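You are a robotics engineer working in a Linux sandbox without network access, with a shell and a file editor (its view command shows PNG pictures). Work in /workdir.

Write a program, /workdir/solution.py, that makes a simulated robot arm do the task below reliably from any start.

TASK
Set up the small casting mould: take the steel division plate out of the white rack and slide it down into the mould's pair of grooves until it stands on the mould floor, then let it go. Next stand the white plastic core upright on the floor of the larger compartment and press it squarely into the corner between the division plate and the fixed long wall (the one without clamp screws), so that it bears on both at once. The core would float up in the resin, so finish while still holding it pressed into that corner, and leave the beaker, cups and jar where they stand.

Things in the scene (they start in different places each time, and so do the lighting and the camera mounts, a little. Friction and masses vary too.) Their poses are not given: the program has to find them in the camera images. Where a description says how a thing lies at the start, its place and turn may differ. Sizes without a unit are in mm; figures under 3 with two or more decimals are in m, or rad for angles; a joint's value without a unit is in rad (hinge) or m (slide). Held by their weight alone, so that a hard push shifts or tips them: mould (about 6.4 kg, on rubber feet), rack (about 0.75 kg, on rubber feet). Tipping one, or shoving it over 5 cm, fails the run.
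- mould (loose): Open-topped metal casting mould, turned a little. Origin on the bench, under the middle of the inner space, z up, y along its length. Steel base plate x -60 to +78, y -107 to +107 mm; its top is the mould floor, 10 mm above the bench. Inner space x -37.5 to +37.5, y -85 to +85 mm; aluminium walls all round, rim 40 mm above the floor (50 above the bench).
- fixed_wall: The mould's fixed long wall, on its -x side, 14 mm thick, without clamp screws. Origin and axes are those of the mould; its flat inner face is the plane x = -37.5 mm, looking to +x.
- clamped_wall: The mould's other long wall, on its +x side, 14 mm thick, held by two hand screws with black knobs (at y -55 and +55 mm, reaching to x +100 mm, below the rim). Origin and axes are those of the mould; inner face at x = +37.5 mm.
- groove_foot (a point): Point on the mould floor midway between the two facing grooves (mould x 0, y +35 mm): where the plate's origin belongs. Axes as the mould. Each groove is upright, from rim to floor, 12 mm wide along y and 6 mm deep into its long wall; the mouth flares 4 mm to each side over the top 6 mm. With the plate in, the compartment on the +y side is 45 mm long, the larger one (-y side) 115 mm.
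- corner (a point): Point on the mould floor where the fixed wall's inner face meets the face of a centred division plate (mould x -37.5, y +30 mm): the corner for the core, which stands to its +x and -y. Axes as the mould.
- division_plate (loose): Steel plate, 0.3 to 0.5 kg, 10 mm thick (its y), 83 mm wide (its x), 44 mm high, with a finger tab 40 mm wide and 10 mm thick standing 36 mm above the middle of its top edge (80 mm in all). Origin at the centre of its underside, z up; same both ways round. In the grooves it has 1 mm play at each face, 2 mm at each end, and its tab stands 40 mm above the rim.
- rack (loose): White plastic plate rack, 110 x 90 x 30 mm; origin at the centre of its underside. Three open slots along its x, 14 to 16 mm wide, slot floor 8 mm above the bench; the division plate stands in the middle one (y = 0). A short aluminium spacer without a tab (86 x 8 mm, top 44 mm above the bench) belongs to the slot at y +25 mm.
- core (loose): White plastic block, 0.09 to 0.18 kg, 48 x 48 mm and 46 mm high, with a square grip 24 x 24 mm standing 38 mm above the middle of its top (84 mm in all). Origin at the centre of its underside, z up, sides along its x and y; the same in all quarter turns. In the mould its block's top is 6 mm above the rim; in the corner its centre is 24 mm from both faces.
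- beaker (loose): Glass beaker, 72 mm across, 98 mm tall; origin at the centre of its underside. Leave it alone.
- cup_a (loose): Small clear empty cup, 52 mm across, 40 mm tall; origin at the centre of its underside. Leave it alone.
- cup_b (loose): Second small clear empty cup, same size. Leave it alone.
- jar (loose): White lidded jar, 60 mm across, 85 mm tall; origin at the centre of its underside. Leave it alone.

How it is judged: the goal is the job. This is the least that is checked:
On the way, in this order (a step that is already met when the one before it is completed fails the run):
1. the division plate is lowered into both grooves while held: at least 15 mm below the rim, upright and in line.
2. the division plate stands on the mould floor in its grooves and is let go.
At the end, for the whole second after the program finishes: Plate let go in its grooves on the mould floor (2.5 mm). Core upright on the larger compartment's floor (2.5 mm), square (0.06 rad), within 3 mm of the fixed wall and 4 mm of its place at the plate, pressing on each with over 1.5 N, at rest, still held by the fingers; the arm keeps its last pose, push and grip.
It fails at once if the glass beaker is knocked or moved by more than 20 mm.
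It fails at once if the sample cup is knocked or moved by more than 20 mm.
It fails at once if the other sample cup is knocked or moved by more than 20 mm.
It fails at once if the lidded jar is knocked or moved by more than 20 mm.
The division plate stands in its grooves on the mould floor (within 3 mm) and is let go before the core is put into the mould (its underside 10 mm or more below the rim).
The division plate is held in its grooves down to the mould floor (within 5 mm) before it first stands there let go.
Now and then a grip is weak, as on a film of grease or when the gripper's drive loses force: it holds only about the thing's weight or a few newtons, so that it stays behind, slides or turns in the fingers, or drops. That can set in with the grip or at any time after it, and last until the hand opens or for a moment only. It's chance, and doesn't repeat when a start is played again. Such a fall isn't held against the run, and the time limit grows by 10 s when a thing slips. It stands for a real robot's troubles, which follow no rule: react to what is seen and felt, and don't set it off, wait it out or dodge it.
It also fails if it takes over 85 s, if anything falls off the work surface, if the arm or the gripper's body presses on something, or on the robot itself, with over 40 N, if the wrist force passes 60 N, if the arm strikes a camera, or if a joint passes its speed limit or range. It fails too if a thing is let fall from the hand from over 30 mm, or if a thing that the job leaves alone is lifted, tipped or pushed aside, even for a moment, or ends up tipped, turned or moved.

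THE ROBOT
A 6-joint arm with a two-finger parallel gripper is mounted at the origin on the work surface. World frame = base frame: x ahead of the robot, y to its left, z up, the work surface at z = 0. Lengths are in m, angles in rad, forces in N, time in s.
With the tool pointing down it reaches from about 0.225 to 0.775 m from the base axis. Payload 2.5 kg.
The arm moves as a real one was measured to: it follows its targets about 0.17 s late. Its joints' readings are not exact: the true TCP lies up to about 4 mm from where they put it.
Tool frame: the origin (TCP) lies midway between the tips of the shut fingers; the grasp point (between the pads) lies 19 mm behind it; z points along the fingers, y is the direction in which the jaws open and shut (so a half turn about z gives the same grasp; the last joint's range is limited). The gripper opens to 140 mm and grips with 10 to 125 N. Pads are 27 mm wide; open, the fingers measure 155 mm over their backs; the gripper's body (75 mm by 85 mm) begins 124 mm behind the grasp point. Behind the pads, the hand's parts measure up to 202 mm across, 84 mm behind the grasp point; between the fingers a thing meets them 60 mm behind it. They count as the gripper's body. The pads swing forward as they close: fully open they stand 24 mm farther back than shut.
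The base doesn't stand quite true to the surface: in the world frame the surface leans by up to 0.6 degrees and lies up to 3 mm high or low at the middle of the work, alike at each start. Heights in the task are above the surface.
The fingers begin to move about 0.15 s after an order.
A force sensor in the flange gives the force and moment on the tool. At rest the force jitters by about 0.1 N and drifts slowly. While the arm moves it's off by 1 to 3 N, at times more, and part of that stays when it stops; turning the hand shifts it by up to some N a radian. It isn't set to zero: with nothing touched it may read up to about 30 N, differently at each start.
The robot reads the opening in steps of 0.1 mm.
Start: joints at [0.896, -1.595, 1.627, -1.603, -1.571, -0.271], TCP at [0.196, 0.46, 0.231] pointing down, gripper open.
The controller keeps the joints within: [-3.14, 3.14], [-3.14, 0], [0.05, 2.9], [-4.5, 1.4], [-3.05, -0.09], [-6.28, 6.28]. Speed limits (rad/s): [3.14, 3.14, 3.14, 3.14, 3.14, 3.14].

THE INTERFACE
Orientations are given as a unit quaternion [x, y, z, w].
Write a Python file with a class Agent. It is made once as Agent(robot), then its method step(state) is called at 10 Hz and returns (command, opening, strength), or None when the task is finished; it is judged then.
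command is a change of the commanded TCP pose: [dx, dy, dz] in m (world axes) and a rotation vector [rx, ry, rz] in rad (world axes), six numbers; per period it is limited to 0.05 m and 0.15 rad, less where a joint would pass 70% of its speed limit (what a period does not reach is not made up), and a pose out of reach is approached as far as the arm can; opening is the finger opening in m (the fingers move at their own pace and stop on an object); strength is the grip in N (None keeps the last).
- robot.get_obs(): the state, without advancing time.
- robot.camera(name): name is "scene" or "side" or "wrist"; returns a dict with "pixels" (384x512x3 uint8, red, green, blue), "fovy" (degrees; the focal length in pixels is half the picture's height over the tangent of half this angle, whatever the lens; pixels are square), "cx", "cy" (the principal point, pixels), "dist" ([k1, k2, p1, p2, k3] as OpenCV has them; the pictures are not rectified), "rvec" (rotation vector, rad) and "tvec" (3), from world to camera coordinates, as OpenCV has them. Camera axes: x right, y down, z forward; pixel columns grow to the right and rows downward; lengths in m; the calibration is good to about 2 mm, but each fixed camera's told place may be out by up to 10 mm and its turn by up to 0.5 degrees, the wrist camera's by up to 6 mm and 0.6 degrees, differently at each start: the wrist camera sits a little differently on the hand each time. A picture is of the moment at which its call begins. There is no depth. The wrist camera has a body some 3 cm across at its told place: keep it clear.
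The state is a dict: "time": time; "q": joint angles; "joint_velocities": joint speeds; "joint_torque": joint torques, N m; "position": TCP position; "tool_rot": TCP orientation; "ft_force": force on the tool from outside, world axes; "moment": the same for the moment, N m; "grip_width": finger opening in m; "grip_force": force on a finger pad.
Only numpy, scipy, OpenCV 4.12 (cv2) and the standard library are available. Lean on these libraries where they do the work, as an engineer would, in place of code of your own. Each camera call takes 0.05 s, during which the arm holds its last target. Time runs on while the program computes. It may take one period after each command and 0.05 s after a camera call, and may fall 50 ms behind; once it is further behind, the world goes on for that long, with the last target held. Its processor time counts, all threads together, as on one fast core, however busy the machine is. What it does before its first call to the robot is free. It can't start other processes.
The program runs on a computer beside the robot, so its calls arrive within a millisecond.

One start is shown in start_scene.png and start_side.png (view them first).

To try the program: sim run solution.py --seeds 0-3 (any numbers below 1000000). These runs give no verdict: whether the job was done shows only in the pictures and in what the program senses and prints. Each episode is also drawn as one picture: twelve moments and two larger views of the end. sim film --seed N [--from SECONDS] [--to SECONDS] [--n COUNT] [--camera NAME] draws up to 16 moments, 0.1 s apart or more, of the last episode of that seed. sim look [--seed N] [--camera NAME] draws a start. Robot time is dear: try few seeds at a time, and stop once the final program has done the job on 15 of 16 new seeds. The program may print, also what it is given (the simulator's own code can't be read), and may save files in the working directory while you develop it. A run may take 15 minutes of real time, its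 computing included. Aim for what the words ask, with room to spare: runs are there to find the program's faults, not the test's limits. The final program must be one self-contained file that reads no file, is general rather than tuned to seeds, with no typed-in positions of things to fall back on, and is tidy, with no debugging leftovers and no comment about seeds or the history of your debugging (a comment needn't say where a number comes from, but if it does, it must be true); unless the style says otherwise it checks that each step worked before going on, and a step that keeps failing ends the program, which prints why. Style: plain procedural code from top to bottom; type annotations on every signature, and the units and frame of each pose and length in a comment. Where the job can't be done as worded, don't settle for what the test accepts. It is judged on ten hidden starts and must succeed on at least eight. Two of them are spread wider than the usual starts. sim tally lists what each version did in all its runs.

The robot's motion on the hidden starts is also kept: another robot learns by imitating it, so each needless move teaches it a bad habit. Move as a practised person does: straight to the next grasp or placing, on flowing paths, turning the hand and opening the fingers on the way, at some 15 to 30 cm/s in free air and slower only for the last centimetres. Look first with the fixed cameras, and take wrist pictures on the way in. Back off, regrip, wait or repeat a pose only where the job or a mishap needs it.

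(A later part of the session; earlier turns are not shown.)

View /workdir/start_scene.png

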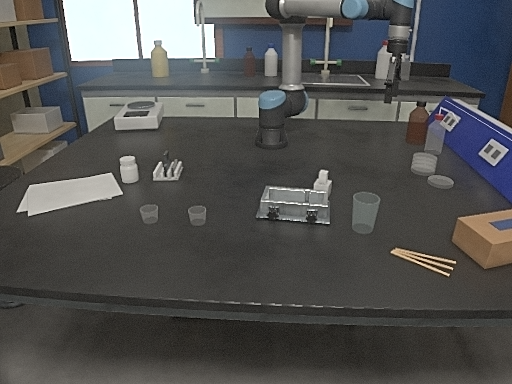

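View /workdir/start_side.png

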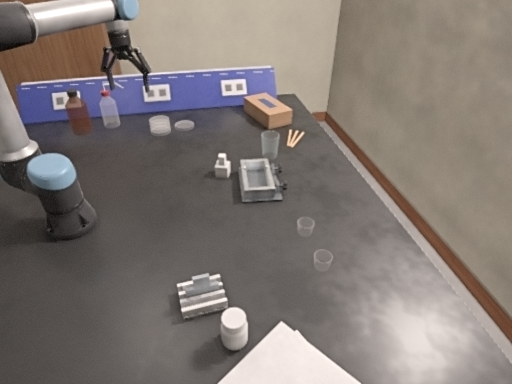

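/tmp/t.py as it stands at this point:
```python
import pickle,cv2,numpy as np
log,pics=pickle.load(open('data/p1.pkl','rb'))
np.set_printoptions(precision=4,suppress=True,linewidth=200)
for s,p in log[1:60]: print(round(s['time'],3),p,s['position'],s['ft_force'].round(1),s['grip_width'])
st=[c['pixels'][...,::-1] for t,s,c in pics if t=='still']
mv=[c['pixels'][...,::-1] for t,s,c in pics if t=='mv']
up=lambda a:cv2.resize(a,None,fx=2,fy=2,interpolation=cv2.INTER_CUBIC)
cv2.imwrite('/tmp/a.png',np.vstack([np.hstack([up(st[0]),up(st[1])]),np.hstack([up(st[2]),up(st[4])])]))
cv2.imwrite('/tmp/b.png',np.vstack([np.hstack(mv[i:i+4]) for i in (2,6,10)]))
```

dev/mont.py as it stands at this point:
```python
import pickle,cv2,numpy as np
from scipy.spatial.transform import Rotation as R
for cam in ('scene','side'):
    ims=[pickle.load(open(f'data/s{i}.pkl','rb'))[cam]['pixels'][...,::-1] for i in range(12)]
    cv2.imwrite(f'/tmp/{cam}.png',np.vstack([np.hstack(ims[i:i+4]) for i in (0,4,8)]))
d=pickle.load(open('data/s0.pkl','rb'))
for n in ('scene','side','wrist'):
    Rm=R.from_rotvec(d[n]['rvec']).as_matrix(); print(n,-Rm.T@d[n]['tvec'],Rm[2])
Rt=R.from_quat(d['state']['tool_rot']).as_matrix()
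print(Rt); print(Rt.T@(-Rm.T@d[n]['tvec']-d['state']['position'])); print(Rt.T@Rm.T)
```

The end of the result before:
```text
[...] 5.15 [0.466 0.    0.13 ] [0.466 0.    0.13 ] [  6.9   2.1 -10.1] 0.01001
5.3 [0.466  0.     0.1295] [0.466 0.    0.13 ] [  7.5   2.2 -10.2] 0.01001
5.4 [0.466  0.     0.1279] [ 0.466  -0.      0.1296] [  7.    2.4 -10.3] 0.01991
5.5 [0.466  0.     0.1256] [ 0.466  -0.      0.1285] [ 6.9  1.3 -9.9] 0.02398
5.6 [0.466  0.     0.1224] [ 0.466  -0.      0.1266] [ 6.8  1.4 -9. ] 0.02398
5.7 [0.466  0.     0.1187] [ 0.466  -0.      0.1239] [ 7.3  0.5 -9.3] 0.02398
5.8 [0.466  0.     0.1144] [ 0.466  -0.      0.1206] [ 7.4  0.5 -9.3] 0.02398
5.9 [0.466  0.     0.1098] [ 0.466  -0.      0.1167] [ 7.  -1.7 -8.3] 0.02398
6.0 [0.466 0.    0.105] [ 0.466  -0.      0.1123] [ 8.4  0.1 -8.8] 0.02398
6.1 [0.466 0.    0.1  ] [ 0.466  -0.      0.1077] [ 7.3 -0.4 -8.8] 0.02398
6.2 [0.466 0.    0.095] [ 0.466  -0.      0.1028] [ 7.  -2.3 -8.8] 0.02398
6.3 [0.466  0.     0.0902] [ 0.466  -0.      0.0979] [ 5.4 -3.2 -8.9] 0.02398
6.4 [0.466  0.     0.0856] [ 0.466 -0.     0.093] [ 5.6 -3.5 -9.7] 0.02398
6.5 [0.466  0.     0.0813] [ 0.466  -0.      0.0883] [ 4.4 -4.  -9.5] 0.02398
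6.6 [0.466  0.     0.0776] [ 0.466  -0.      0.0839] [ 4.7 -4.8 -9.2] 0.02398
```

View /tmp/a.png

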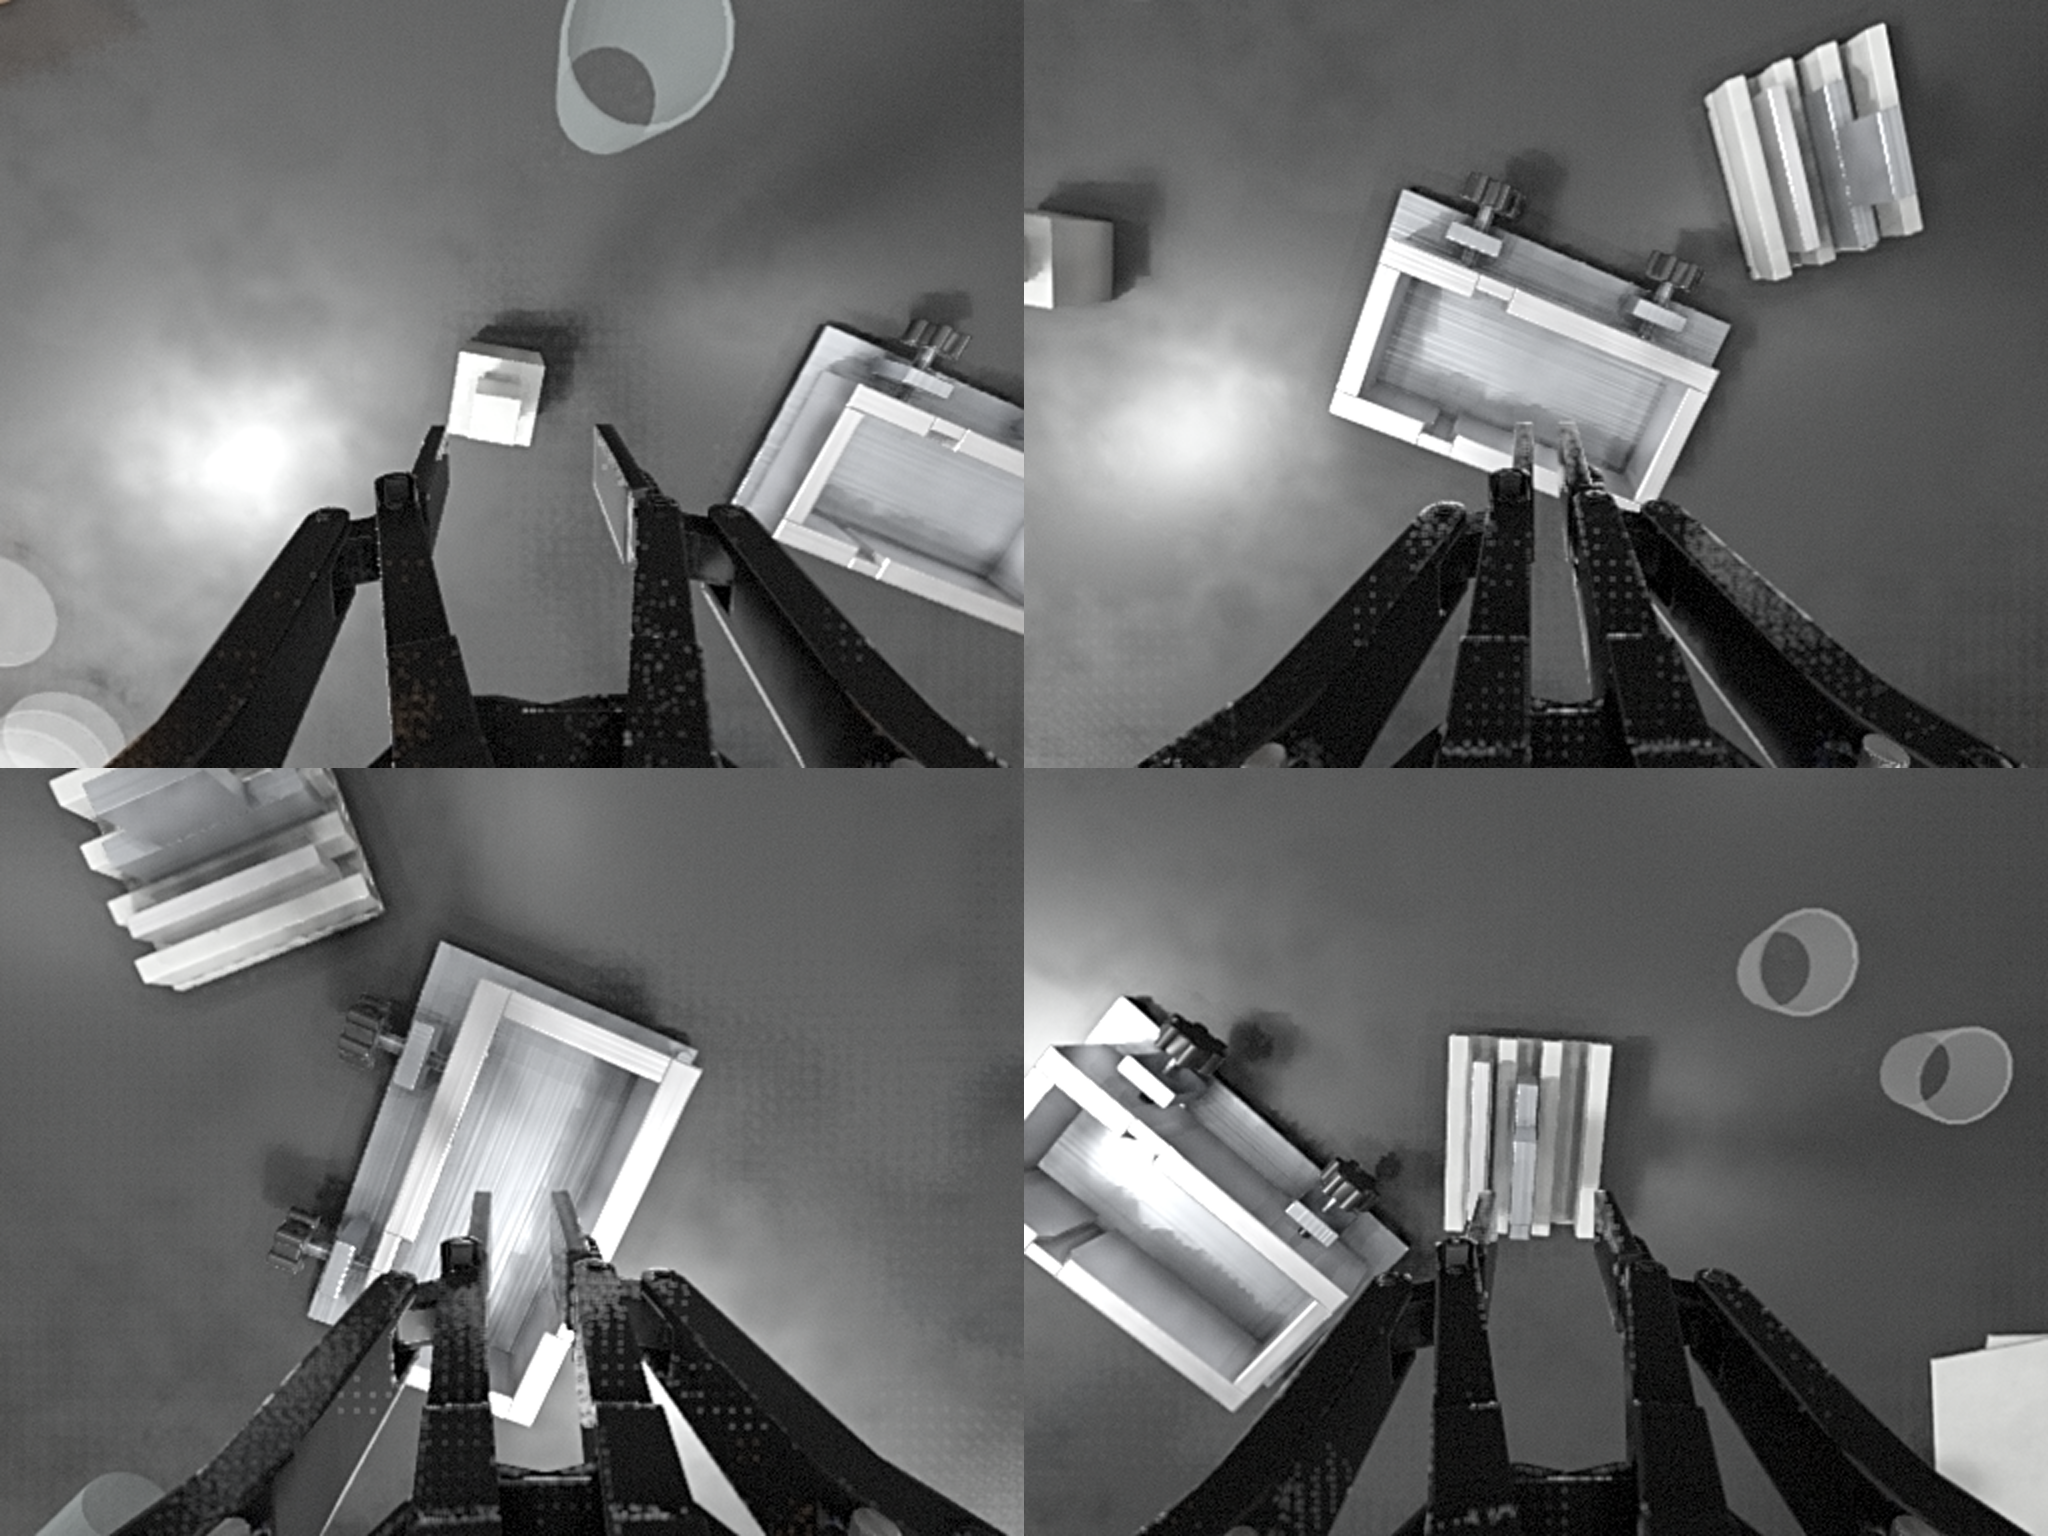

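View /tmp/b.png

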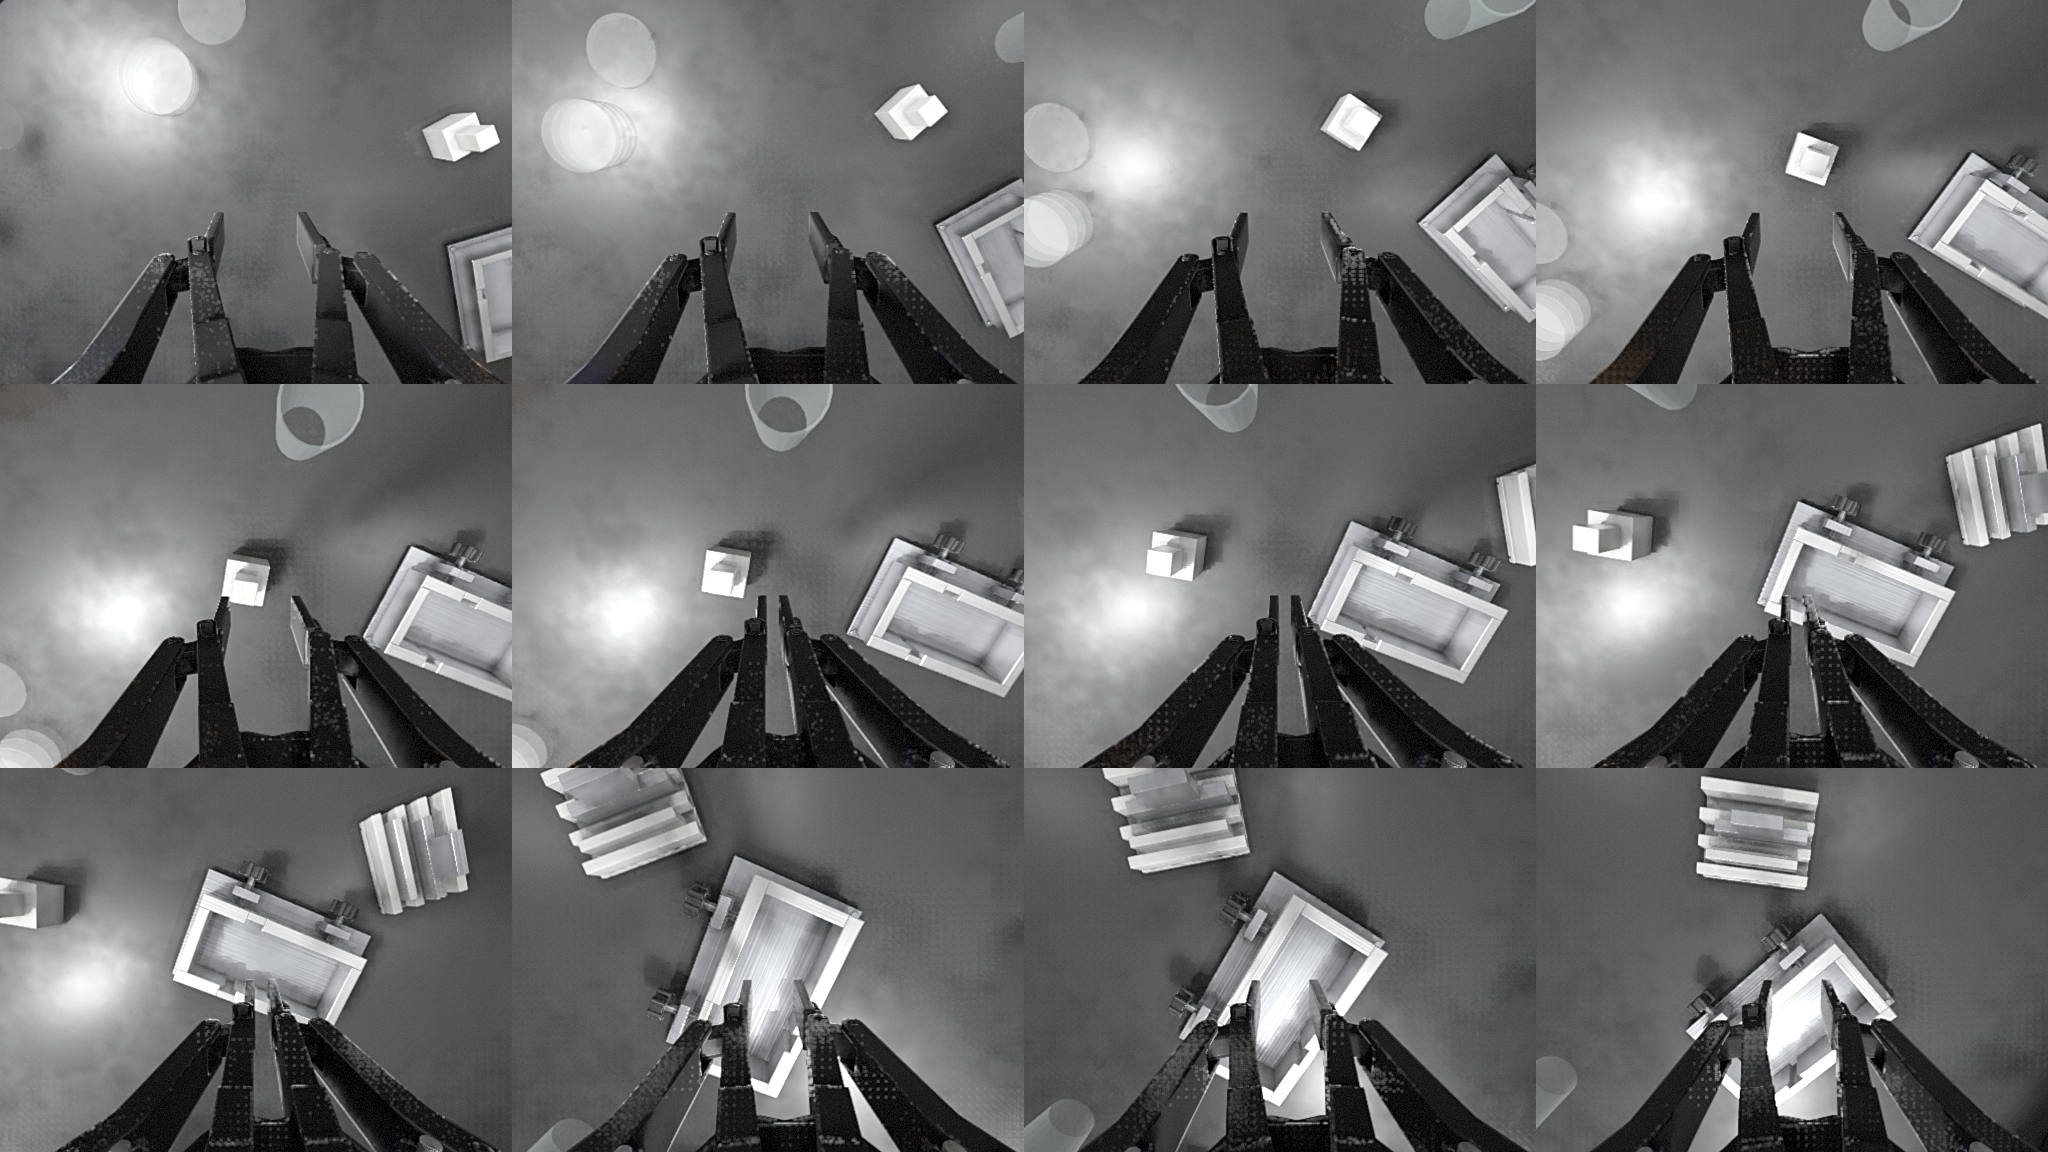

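```bash
cd /workdir; cat > /tmp/t.py <<'E'
import pickle,cv2,numpy as np
log,pics=pickle.load(open('data/p1.pkl','rb'))
st=[c['pixels'][...,::-1] for t,s,c in pics if t=='still']
z=lambda a,k:cv2.resize(a,None,fx=k,fy=k,interpolation=cv2.INTER_CUBIC)
w=pickle.load(open('data/s1.pkl','rb'))['wrist']['pixels'][...,::-1]
g=lambda a:(255*(a/255.)**.6).astype(np.uint8)
cv2.imwrite('/tmp/a.png',np.vstack([np.hstack([z(st[4][125:265,190:330],6),z(g(st[0][170:310,195:335]),6)]),z(g(w[200:320,110:390]),6)]))
E
python3 /tmp/t.py
```

View /tmp/a.png

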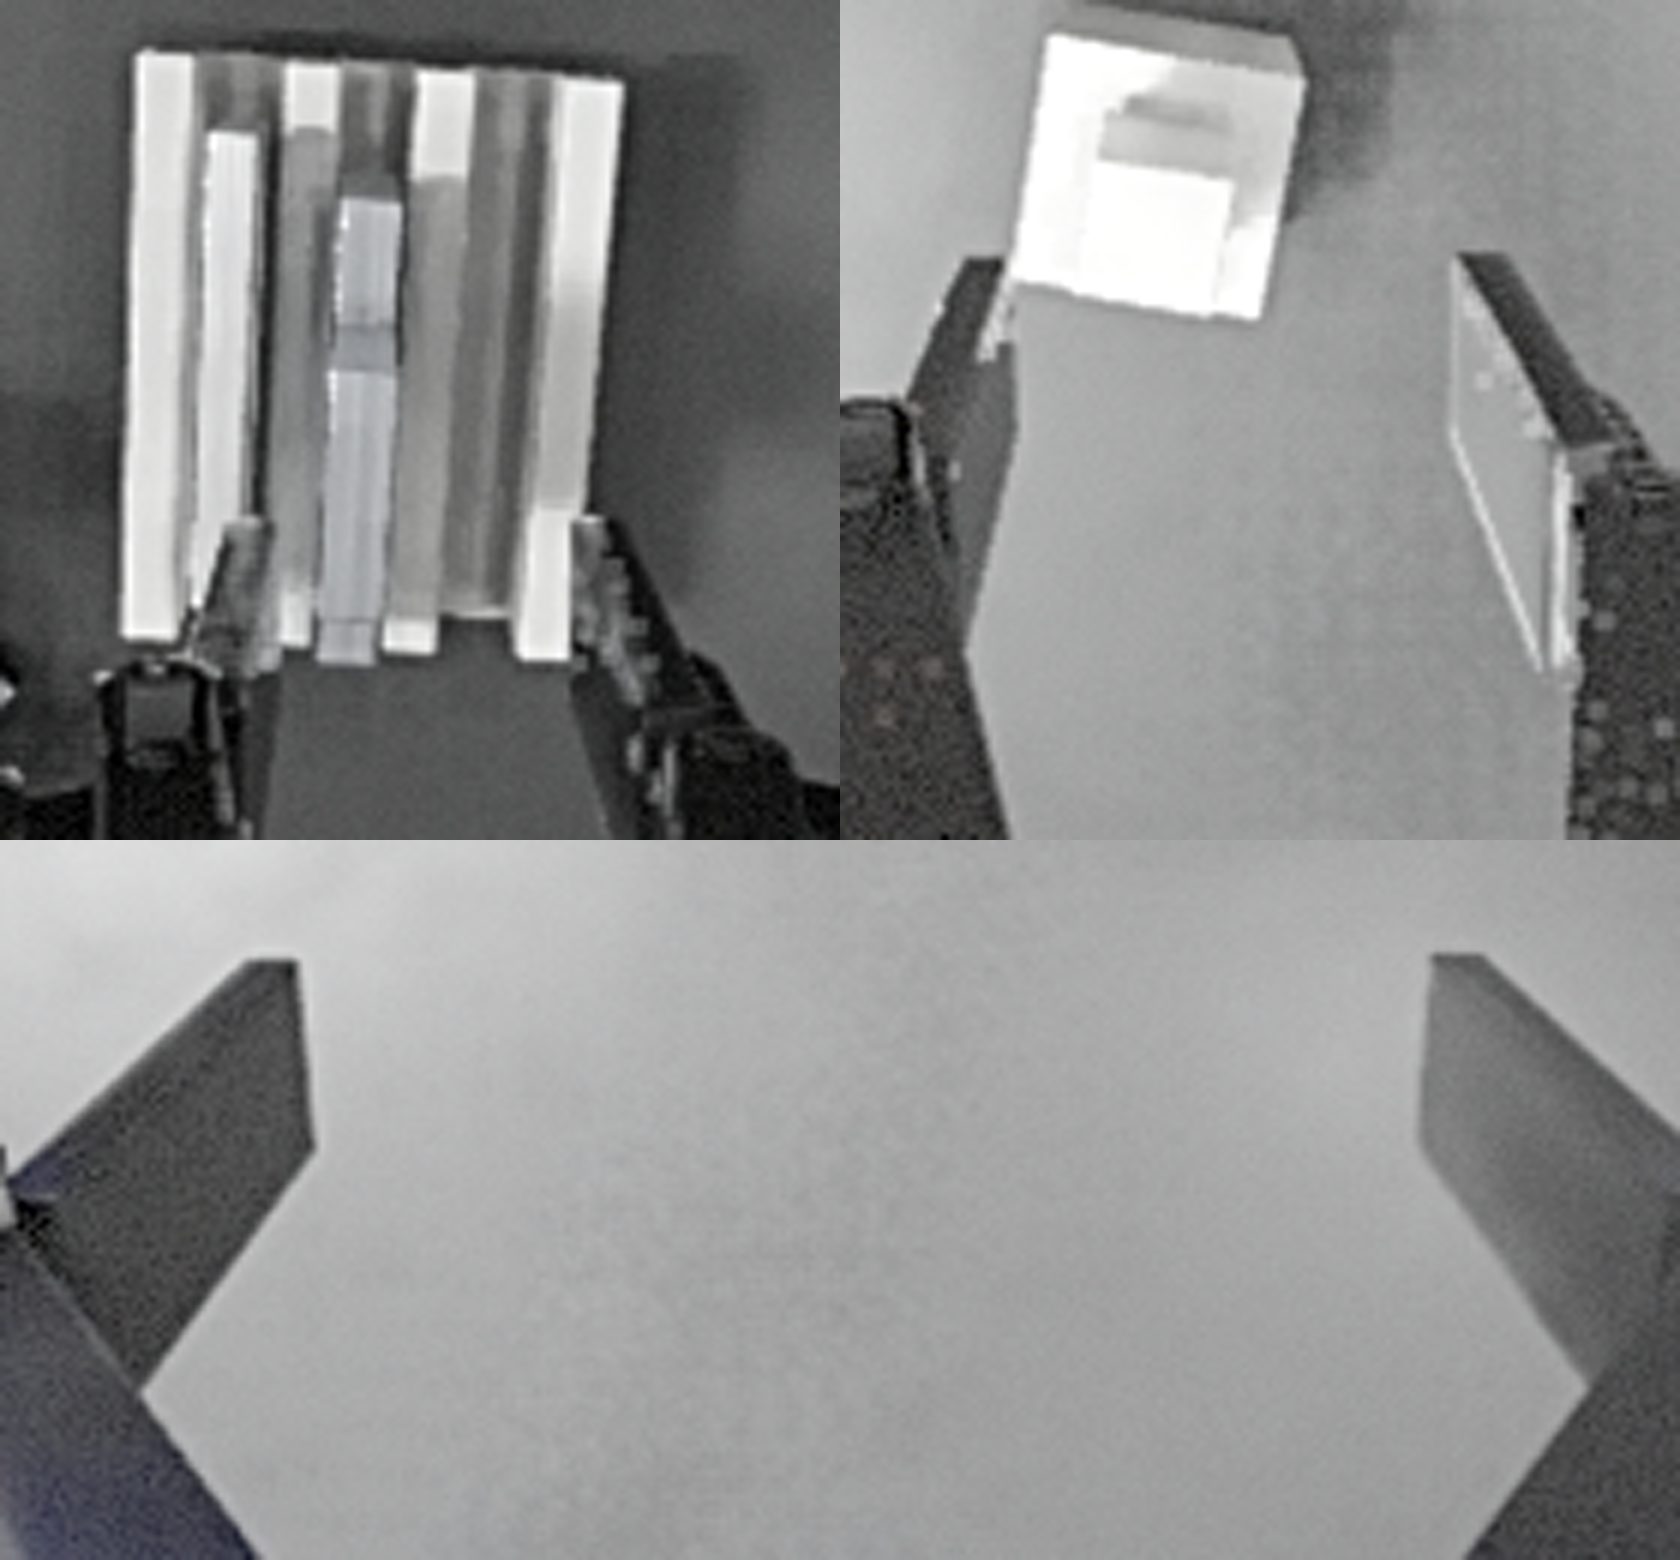

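```bash
cd /workdir; cat > dev/vis.py <<'E'
from __future__ import annotations

from typing import Any, Callable, Generator, NamedTuple, Sequence

import cv2
import numpy as np
from scipy.spatial.transform import Rotation

cv2.setNumThreads(1)

Array = np.ndarray
MM = 1e-3  # m

# ---------------------------------------------------------------------------------------------
# Shapes. A box is [x0, x1, y0, y1, z0, z1] in mm, in the frame of the thing it belongs to.
# ---------------------------------------------------------------------------------------------
MOULD_BOXES = [
    [-60, 78, -107, 107, 3, 10],                                       # base plate
    [-51.5, 51.5, -99, -85, 10, 50], [-51.5, 51.5, 85, 99, 10, 50],    # end walls
    [-51.5, -43.5, -85, 85, 10, 50], [43.5, 51.5, -85, 85, 10, 50],    # long walls behind the grooves
    [-43.5, -37.5, -85, 25, 10, 50], [37.5, 43.5, -85, 25, 10, 50],    # long walls, -y of the grooves
    [-43.5, -37.5, 45, 85, 10, 50], [37.5, 43.5, 45, 85, 10, 50],      # long walls, +y of the grooves
    [-43.5, -37.5, 25, 29, 10, 44], [37.5, 43.5, 25, 29, 10, 44],      # groove cheeks below the flare
    [-43.5, -37.5, 41, 45, 10, 44], [37.5, 43.5, 41, 45, 10, 44],
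]
RACK_BOXES = [
    [-55, 55, -45, 45, 1, 8],                                          # slot floors
    [-55, 55, -45, -33, 8, 30], [-55, 55, -17, -7, 8, 30],             # ribs
    [-55, 55, 7, 17, 8, 30], [-55, 55, 33, 45, 8, 30],
    [-43, 43, 21, 29, 8, 44],                                          # spacer
]
PLATE_BOXES = [[-41.5, 41.5, -5, 5, 0, 44], [-20, 20, -5, 5, 44, 80]]
CORE_BOXES = [[-24, 24, -24, 24, 0, 46], [-12, 12, -12, 12, 46, 84]]
RACKED_PLATE_BOXES = [[-41.5, 41.5, -5, 5, 8, 52], [-20, 20, -5, 5, 52, 88]]  # rack frame


class Shape(NamedTuple):
    boxes: Array     # (n, 3, 2) lower and upper bounds, m, own frame
    points: Array    # (k, 3) samples along the edges, m, own frame
    tangents: Array  # (k, 3) unit direction of the edge at each sample, own frame


class View(NamedTuple):
    grey: Array      # rectified picture, float32
    flow: Array      # (rows, columns, 2) edge strength times cos and sin of twice the gradient's angle
    lens: Array      # 3x3 camera matrix, pixels
    pose: Array      # camera in the world frame
    blockers: tuple  # (boxes, world pose) of things that may stand in the line of sight


def make_pose(position: Sequence[float], rotvec: Sequence[float] = (0, 0, 0)) -> Array:
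    """4x4 pose from a position (m) and a rotation vector (rad), both in the parent frame."""
    pose = np.eye(4)
    pose[:3, :3] = cv2.Rodrigues(np.asarray(rotvec, float))[0]
    pose[:3, 3] = position
    return pose


def apply(pose: Array, points: Array) -> Array:
    """Points (m) from the pose's own frame into its parent frame."""
    return points @ pose[:3, :3].T + pose[:3, 3]


def rotvec_of(rotation: Array) -> Array:
    return Rotation.from_matrix(rotation[:3, :3]).as_rotvec()


def yaw_of(pose: Array) -> float:
    """Heading (rad) of the pose's x axis about the parent's z."""
    return float(np.arctan2(pose[1, 0], pose[0, 0]))


def to_boxes(rows_mm: Sequence[Sequence[float]]) -> Array:
    return np.array(rows_mm, float).reshape(-1, 3, 2) * MM


def make_shape(rows_mm: Sequence[Sequence[float]], spacing: float) -> Shape:
    """Sample the true edges of a union of boxes about every `spacing` (m)."""
    boxes = to_boxes(rows_mm)
    points, tangents = [], []
    for index, box in enumerate(boxes):
        for axis in range(3):
            across = [a for a in range(3) if a != axis]
            count = max(1, round((box[axis, 1] - box[axis, 0]) / spacing))
            along = np.linspace(*box[axis], 2 * count + 1)[1::2]
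            quadrants = np.zeros((4, 3))
            quadrants[:, across] = 0.1 * MM * np.array([[1, 1], [1, -1], [-1, 1], [-1, -1]])
            for first in box[across[0]]:
                for second in box[across[1]]:
                    line = np.empty((count, 3))
                    line[:, axis], line[:, across] = along, (first, second)
                    probes = (line[:, None] + quadrants)[:, :, None]
                    inside = ((probes > boxes[..., 0] - 1e-9) & (probes < boxes[..., 1] + 1e-9)).all(-1)
                    crease = inside.any(-1).sum(-1) % 2 == 1
                    own = ~inside[:, :, :index].any((1, 2))
                    filled = inside.any(-1).sum(-1)
                    keep = line[crease & (own | (filled == 3))]
                    points.append(keep)
                    tangents.append(np.tile(np.eye(3)[axis], (len(keep), 1)))
    points, tangents = np.vstack(points), np.vstack(tangents)
    unique = np.unique(np.round(np.hstack([points / (0.9 * spacing) * tangents, points / MM * (1 - tangents), tangents])), axis=0, return_index=True)[1]
    return Shape(boxes, points[unique], tangents[unique])


def blocked(points: Array, eye: Array, boxes: Array) -> Array:
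    """Which points a box hides from the eye (all in m, in one frame)."""
    rays = eye - points
    starts = (points + 0.2 * MM * rays / np.linalg.norm(rays, axis=1, keepdims=True))[:, None]
    scale = 1 / np.where(np.abs(rays) < 1e-9, 1e-9, rays)[:, None]
    low, high = (boxes[..., 0] - starts) * scale, (boxes[..., 1] - starts) * scale
    enter, leave = np.minimum(low, high).max(-1), np.maximum(low, high).min(-1)
    return ((enter < leave) & (leave > 0) & (enter < 1)).any(1)


def project(view: View, points: Array) -> Array:
    """World points (m) to pixels."""
    rays = (points - view.pose[:3, 3]) @ (view.pose[:3, :3] @ view.lens.T)
    return rays[..., :2] / np.maximum(rays[..., 2:], 1e-3)


def sample(image: Array, pixels: Array) -> Array:
    """Interpolated values at an (n, k, 2) array of pixel positions."""
    return cv2.remap(image, pixels.astype(np.float32), None, cv2.INTER_LINEAR)


def make_view(shot: dict[str, Any]) -> View:
    focal = shot["pixels"].shape[0] / 2 / np.tan(np.radians(shot["fovy"]) / 2)
    lens = np.array([[focal, 0, shot["cx"]], [0, focal, shot["cy"]], [0, 0, 1]])
    grey = cv2.cvtColor(shot["pixels"], cv2.COLOR_RGB2GRAY).astype(np.float32)
    grey = cv2.GaussianBlur(cv2.undistort(grey, lens, np.asarray(shot["dist"], float)), (0, 0), 0.6)
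    gx, gy = cv2.Sobel(grey, -1, 1, 0, scale=1 / 8), cv2.Sobel(grey, -1, 0, 1, scale=1 / 8)
    power = gx * gx + gy * gy
    gain = 1 / (power + 6.0 * np.sqrt(power) + 9.0)
    flow = cv2.merge([(gx * gx - gy * gy) * gain, 2 * gx * gy * gain])
    return View(grey, flow, lens, np.linalg.inv(make_pose(shot["tvec"], shot["rvec"])), ())


def visible_edges(shape: Shape, pose: Array, view: View) -> tuple[Array, Array]:
    """Edge samples and their directions (own frame) that the view shows of a thing at a world pose."""
    eye = view.pose[:3, 3]
    world = apply(pose, shape.points)
    pixels = project(view, world)
    seen = ((pixels > 5) & (pixels < np.array(view.grey.shape[::-1]) - 6)).all(1)
    for boxes, place in ((shape.boxes, pose), *view.blockers):
        inverse = np.linalg.inv(place)
        seen[seen] = ~blocked(apply(inverse, world[seen]), apply(inverse, eye), boxes)
    return shape.points[seen], shape.tangents[seen]


def edge_pixels(view: View, pose: Array, points: Array, tangents: Array) -> tuple[Array, Array]:
    """Pixel positions and unit picture normals of edge samples (own frame) of a thing at a world pose."""
    pixels = project(view, apply(pose, points))
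    along = project(view, apply(pose, points + MM * tangents)) - pixels
    along /= np.linalg.norm(along, axis=1, keepdims=True) + 1e-9
    return pixels, along[:, ::-1] * (1, -1)


def match_scores(shape: Shape, pose: Array, shifts: Array, view: View, flow: Array) -> Array:
    """How well the picture's edges agree (-1 to 1) with the thing at its world pose plus each shift (m, world)."""
    points, tangents = visible_edges(shape, pose, view)
    if len(points) < 8:
        return np.zeros(len(shifts))
    normals = edge_pixels(view, pose, points, tangents)[1]
    wanted = np.stack([normals[:, 0] ** 2 - normals[:, 1] ** 2, 2 * normals[:, 0] * normals[:, 1]], 1)
    matrix = view.pose[:3, :3] @ view.lens.T
    rays = ((apply(pose, points) - view.pose[:3, 3]) @ matrix).astype(np.float32)
    steps = (shifts @ matrix).astype(np.float32)
    depth = 1 / (steps[:, 2:] + rays[:, 2])
    found = cv2.remap(flow, (steps[:, :1] + rays[:, 0]) * depth, (steps[:, 1:2] + rays[:, 1]) * depth, cv2.INTER_LINEAR)
    return found.reshape(len(shifts), -1) @ wanted.ravel().astype(np.float32) / len(points)


def turned(pose: Array, yaw: float) -> Array:
    """The world pose turned by yaw (rad) about the vertical through its origin."""
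    result = pose.copy()
    result[:3, :3] = make_pose((0, 0, 0), (0, 0, yaw))[:3, :3] @ pose[:3, :3]
    return result


def shifted(pose: Array, shift: Sequence[float]) -> Array:
    """The pose moved by a shift (m) along its parent's axes."""
    result = pose.copy()
    result[:3, 3] += shift
    return result


def square_grid(reach: float, step: float) -> Array:
    """Level shifts (m) of up to `reach` along x and y."""
    ticks = np.arange(-round(reach / step), round(reach / step) + 1) * step
    return np.stack(np.meshgrid(ticks, ticks, [0.0], indexing="ij"), -1).reshape(-1, 3)


def search_near(shape: Shape, pose: Array, view: View, reach: float, step: float,
                yaws: Sequence[float]) -> tuple[Array, float]:
    """Best world pose and its score within `reach` (m) of a guess, trying the given turns (rad)."""
    shifts = square_grid(reach, step)
    flow = cv2.GaussianBlur(view.flow, (0, 0), 0.8)
    scores = np.array([match_scores(shape, turned(pose, yaw), shifts, view, flow) for yaw in yaws])
    turn, shift = np.unravel_index(scores.argmax(), scores.shape)
    return shifted(turned(pose, yaws[turn]), shifts[shift]), float(scores.max())


def fit_pose(shape: Shape, pose: Array, views: Sequence[View], slack: Sequence[float],
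             reaches: Sequence[float] = (3.0, 2.0, 1.5, 1.5)) -> tuple[Array, float]:
    """Pull a world pose onto the pictures' edges; returns it and the share of edge samples that agree.

    `slack` is how far the pose is expected to move: x, y, z (m) and turns about them (rad), world axes.
    `reaches` is how far (pixels) an edge is looked for in each round.
    """
    edges = [(view, *visible_edges(shape, pose, view)) for view in views]
    edges = [entry for entry in edges if len(entry[1]) >= 8]
    if not edges:
        return pose, 0.0
    stiffness = np.diag(1 / np.square(slack))
    moved, share = np.zeros(6), 0.0
    for reach in reaches:
        offsets = np.arange(-reach - 1, reach + 1.01, 0.5)
        rows, errors, strengths = [], [], []
        for view, points, tangents in edges:
            pixels, normals = edge_pixels(view, pose, points, tangents)
            profile = sample(view.grey, pixels[:, None] + offsets[:, None] * normals[:, None])
            slope = np.abs(profile[:, 2:] - profile[:, :-2])
            left, middle, right = slope[:, :-2], slope[:, 1:-1], slope[:, 2:]
            merit = middle * ((middle >= left) & (middle > right)) * np.exp(-(offsets[2:-2] / reach) ** 2)
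            best = np.arange(len(points)), merit.argmax(1)
            bend = np.maximum(2 * middle[best] - left[best] - right[best], 1e-6)
            errors.append(offsets[2:-2][best[1]] + np.clip(0.25 * (right[best] - left[best]) / bend, -0.25, 0.25))
            strengths.append(merit[best])
            world = apply(pose, points)
            matrix = view.lens @ view.pose[:3, :3].T
            pull = (normals @ matrix[:2] - (normals * pixels).sum(1)[:, None] * matrix[2])
            pull /= ((world - view.pose[:3, 3]) @ matrix[2])[:, None]
            rows.append(np.hstack([pull, np.cross(world - pose[:3, 3], pull)]))
        rows, errors, strengths = np.vstack(rows), np.concatenate(errors), np.concatenate(strengths)
        change = np.zeros(6)
        for _ in range(4):
            misfit = errors - rows @ change
            weights = strengths ** 2 / (strengths ** 2 + 64) / (1 + (misfit / (0.3 * reach)) ** 2) ** 2
            weighted = rows.T * weights
            change = np.linalg.solve(weighted @ rows + stiffness, weighted @ errors - stiffness @ moved)
        moved += change
        pose = shifted(pose, change[:3])
        pose[:3, :3] = make_pose((0, 0, 0), change[3:])[:3, :3] @ pose[:3, :3]
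        share = float(np.mean((np.abs(errors - rows @ change) < 0.7) & (strengths > 3)))
    return pose, share
E
cat > dev/draw.py <<'E'
import cv2,numpy as np
def overlay(V,view,items,k=4,crop=None,pad=25):
    px=[]
    for sh,pose in items:
        p,t=V.visible_edges(sh,pose,view); px.append(V.project(view,V.apply(pose,p)))
    a=np.vstack(px)
    if crop is None:
        c=(a.min(0)+a.max(0))/2 if len(a) else np.array([256,192]); h=pad
        crop=(int(c[0]-h),int(c[1]-h),int(2*h),int(2*h))
    x,y,w,h=crop
    M=np.array([[k,0,-x*k],[0,k,-y*k]],float)
    im=cv2.cvtColor(np.clip(cv2.warpAffine(view.grey,M,(int(w*k),int(h*k)),flags=cv2.INTER_CUBIC),0,255).astype(np.uint8),cv2.COLOR_GRAY2BGR)
    for q,col in zip(px,[(0,0,255),(0,255,0),(255,128,0),(0,255,255),(255,0,255)]):
        for u in (q-[x,y])*k: cv2.circle(im,tuple((u*16).astype(int).tolist()),20 if k>2 else 12,col,-1,cv2.LINE_AA,4)
    return im
def grid(ims,n):
    ims=list(ims)
    while len(ims)%n: ims.append(np.zeros_like(ims[0]))
    return np.vstack([np.hstack(ims[i:i+n]) for i in range(0,len(ims),n)])
E
cat > dev/t_pad.py <<'E'
import sys; sys.path.insert(0,'dev')
import vis as V, pickle, numpy as np, cv2, draw
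from scipy.spatial.transform import Rotation as R
np.set_printoptions(precision=2,suppress=True,linewidth=200)
def tool(s): return V.make_pose(s['position'],R.from_quat(s['tool_rot']).as_rotvec())
def pads(w,cam,t=6.5):
    z=-100*(0.9988-np.sqrt(1-(w/200-.049)**2))
    sh=V.make_shape([[-13.5,13.5,w/2,w/2+t,z-65,z],[-13.5,13.5,-w/2-t,-w/2,z-65,z]],.0015)
    p=sh.points*1e3; inner=np.abs(p[:,1])<w/2+.01; front=p[:,0]>13.4
    keep=(p[:,2]>z-30)&~(inner&front&(sh.tangents[:,2]>0))
    return V.Shape(sh.boxes-cam[:,None],sh.points[keep]-cam,sh.tangents[keep])
def calib(shot,s,t=6.5):
    v=V.make_view(shot); mount=np.linalg.inv(tool(s))@v.pose; v=v._replace(pose=mount); cam=mount[:3,3]
    sh=pads(s['grip_width']*1e3,cam,t); p0=V.make_pose(cam)
    best=max((V.search_near(sh,V.shifted(p0,(0,0,dz)),v,.01,.001,[0]) for dz in np.arange(-6,7,2)*1e-3),key=lambda r:r[1])
    d=best[0][:3,3]-cam
    p,sh_=V.fit_pose(sh,best[0],[v],[.005]*3+[.005]*3)
    true=p0@np.linalg.inv(p)@mount
    return true,mount,sh_,best[1],draw.overlay(V,v,[(sh,p)],k=3,crop=(120,200,270,80))
if __name__=='__main__':
  for t in (6,6.5,7.5):
    ims=[];o=[]
    for i in range(12):
        d=pickle.load(open(f'data/s{i}.pkl','rb'))
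        true,mount,sh,sc,im=calib(d['wrist'],d['state'],t); ims.append(im)
        o.append(np.r_[(true-mount)[:3,3]*1e3,np.degrees(V.rotvec_of(true@np.linalg.inv(mount))),sh,sc])
    o=np.array(o); print(t,o.mean(0))
    if t==6.5: print(o); cv2.imwrite('/tmp/a.png',draw.grid(ims,2))
  log,pics=pickle.load(open('data/p1.pkl','rb'))
  for tag,s,c in pics:
    true,mount,sh,sc,im=calib(c,s)
    tip=V.apply(true@np.linalg.inv(mount),np.zeros(3))*1e3
    print(tag,round(s['grip_width']*1e3),(true-mount)[:3,3]*1e3,np.degrees(V.rotvec_of(true@np.linalg.inv(mount))),tip,round(sh,2),round(sc,2), mount[:3,3]*1e3)
E
python3 dev/t_pad.py
```

View /tmp/a.png

```text
6 [ 1.09 -0.66  2.78 -0.02  0.02  0.03  0.74  0.56]
6.5 [ 1.17 -0.68  2.51 -0.04  0.01  0.05  0.75  0.55]
[[ 2.59 -2.32  4.64 -0.01  0.01  0.    0.77  0.47]
 [ 2.5   3.13  3.46 -0.1   0.02  0.2   0.67  0.69]
 [ 3.67 -1.95  1.07  0.06  0.   -0.12  0.9   0.44]
 [-0.81 -1.03  5.03 -0.2   0.01  0.28  0.93  0.5 ]
 [-1.2  -1.35 -1.02 -0.07  0.02  0.12  0.79  0.66]
 [-3.82 -0.93  1.84  0.03 -0.01 -0.08  0.67  0.43]
 [ 0.53 -2.9   7.68 -0.12  0.02  0.16  0.81  0.64]
 [ 0.85  0.85  4.39  0.01  0.05 -0.03  0.75  0.5 ]
 [ 1.02  0.76  3.33 -0.06  0.01  0.13  0.64  0.65]
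 [ 0.1  -2.45  0.51 -0.01 -0.02 -0.05  0.54  0.38]
 [ 3.47  2.96 -0.6  -0.15 -0.01  0.25  0.69  0.69]
 [ 5.13 -2.92 -0.27  0.12  0.04 -0.25  0.8   0.57]]
7.5 [ 1.77 -0.68  2.21 -0.02  0.01  0.02  0.65  0.51]
start 140 [ 2.6  -2.32  4.52] [-0.02  0.01  0.01] [ 2.64 -2.26  4.54] 0.77 0.47 [  79.44   -2.28 -224.8 ]
mv 130 [ 2.67 -2.31  4.86] [ 0.    0.   -0.03] [ 2.68 -2.28  4.86] 0.81 0.47 [  79.44   -2.29 -224.8 ]
mv 60 [ 2.5  -2.35  4.05] [-0.08 -0.01  0.02] [ 2.47 -2.07  4.03] 0.76 0.48 [  79.44   -2.28 -224.79]
mv 60 [ 2.55 -2.37  5.21] [-0.07  0.01 -0.  ] [ 2.6  -2.08  5.22] 0.78 0.48 [  79.44   -2.29 -224.8 ]
mv 60 [ 2.69 -2.42  6.01] [-0.08 -0.01  0.03] [ 2.66 -2.16  6.  ] 0.73 0.49 [  79.43   -2.29 -224.8 ]
mv 60 [ 3.34 -2.25  5.65] [-0.03 -0.01  0.  ] [ 3.31 -2.13  5.64] 0.85 0.52 [  79.44   -2.29 -224.8 ]
mv 60 [ 2.94 -2.43  6.58] [-0.05  0.02 -0.05] [ 3.01 -2.17  6.6 ] 0.86 0.63 [  79.43   -2.29 -224.8 ]
still 60 [ 2.95 -2.53  4.45] [-0.11  0.01 -0.03] [ 2.98 -2.05  4.46] 0.89 0.61 [  79.44   -2.28 -224.8 ]
mv 50 [ 2.88 -2.51  4.35] [-0.09 -0.01 -0.05] [ 2.86 -2.07  4.34] 0.89 0.6 [  79.44   -2.29 -224.8 ]
mv 10 [ 1.73 -2.49  9.26] [-0.08  0.01  0.04] [ 1.76 -2.23  9.27] 0.85 0.6 [  79.44   -2.29 -224.8 ]
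mv 10 [ 2.4  -2.06  7.58] [-0.01 -0.01  0.12] [ 2.37 -2.18  7.57] 0.85 0.6 [  79.44   -2.28 -224.8 ]
mv 10 [ 3.18 -2.03  7.78] [0.01 0.   0.13] [ 3.18 -2.24  7.79] 0.65 0.38 [  79.44   -2.28 -224.8 ]
mv 10 [ 3.15 -2.13  7.53] [-0.   -0.    0.09] [ 3.14 -2.25  7.52] 0.7 0.35 [  79.44   -2.29 -224.79]
still 10 [ 3.74 -2.2   6.16] [ 0.   -0.01  0.07] [ 3.68 -2.3   6.14] 0.65 0.35 [  79.44   -2.29 -224.8 ]
still 24 [ 1.62 -2.2   9.93] [-0.05  0.01 -0.05] [ 1.65 -1.92  9.94] 0.8 0.62 [  79.43   -2.28 -224.8 ]
mv 34 [ 2.03 -2.46  9.26] [-0.09  0.01  0.03] [ 2.07 -2.16  9.27] 0.81 0.5 [  79.44   -2.28 -224.8 ]
mv 40 [ 2.63 -2.41  6.62] [-0.08  0.01  0.03] [ 2.69 -2.14  6.64] 0.87 0.52 [  79.44   -2.29 -224.8 ]
mv 40 [ 2.5  -2.17  7.79] [-0.04  0.01 -0.03] [ 2.53 -1.98  7.8 ] 0.85 0.61 [  79.43   -2.29 -224.79]
mv 40 [ 2.41 -2.25  6.13] [ 0.   -0.01  0.  ] [ 2.37 -2.26  6.12] 0.65 0.23 [  79.44   -2.29 -224.79]
mv 40 [ 3.34 -2.32  2.44] [-0.06 -0.    0.01] [ 3.32 -2.09  2.43] 0.75 0.35 [  79.44   -2.29 -224.8 ]
mv 40 [ 3.04 -2.43  4.29] [-0.07 -0.01 -0.04] [ 3.02 -2.09  4.28] 0.91 0.45 [  79.44   -2.29 -224.8 ]
still 40 [ 2.93 -2.38  4.38] [-0.07 -0.01 -0.02] [ 2.9  -2.08  4.36] 0.86 0.52 [  79.44   -2.29 -224.8 ]
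still 40 [ 2.44 -2.25  5.2 ] [-0.05 -0.    0.06] [ 2.43 -2.12  5.19] 0.81 0.49 [  79.44   -2.29 -224.8 ]
```

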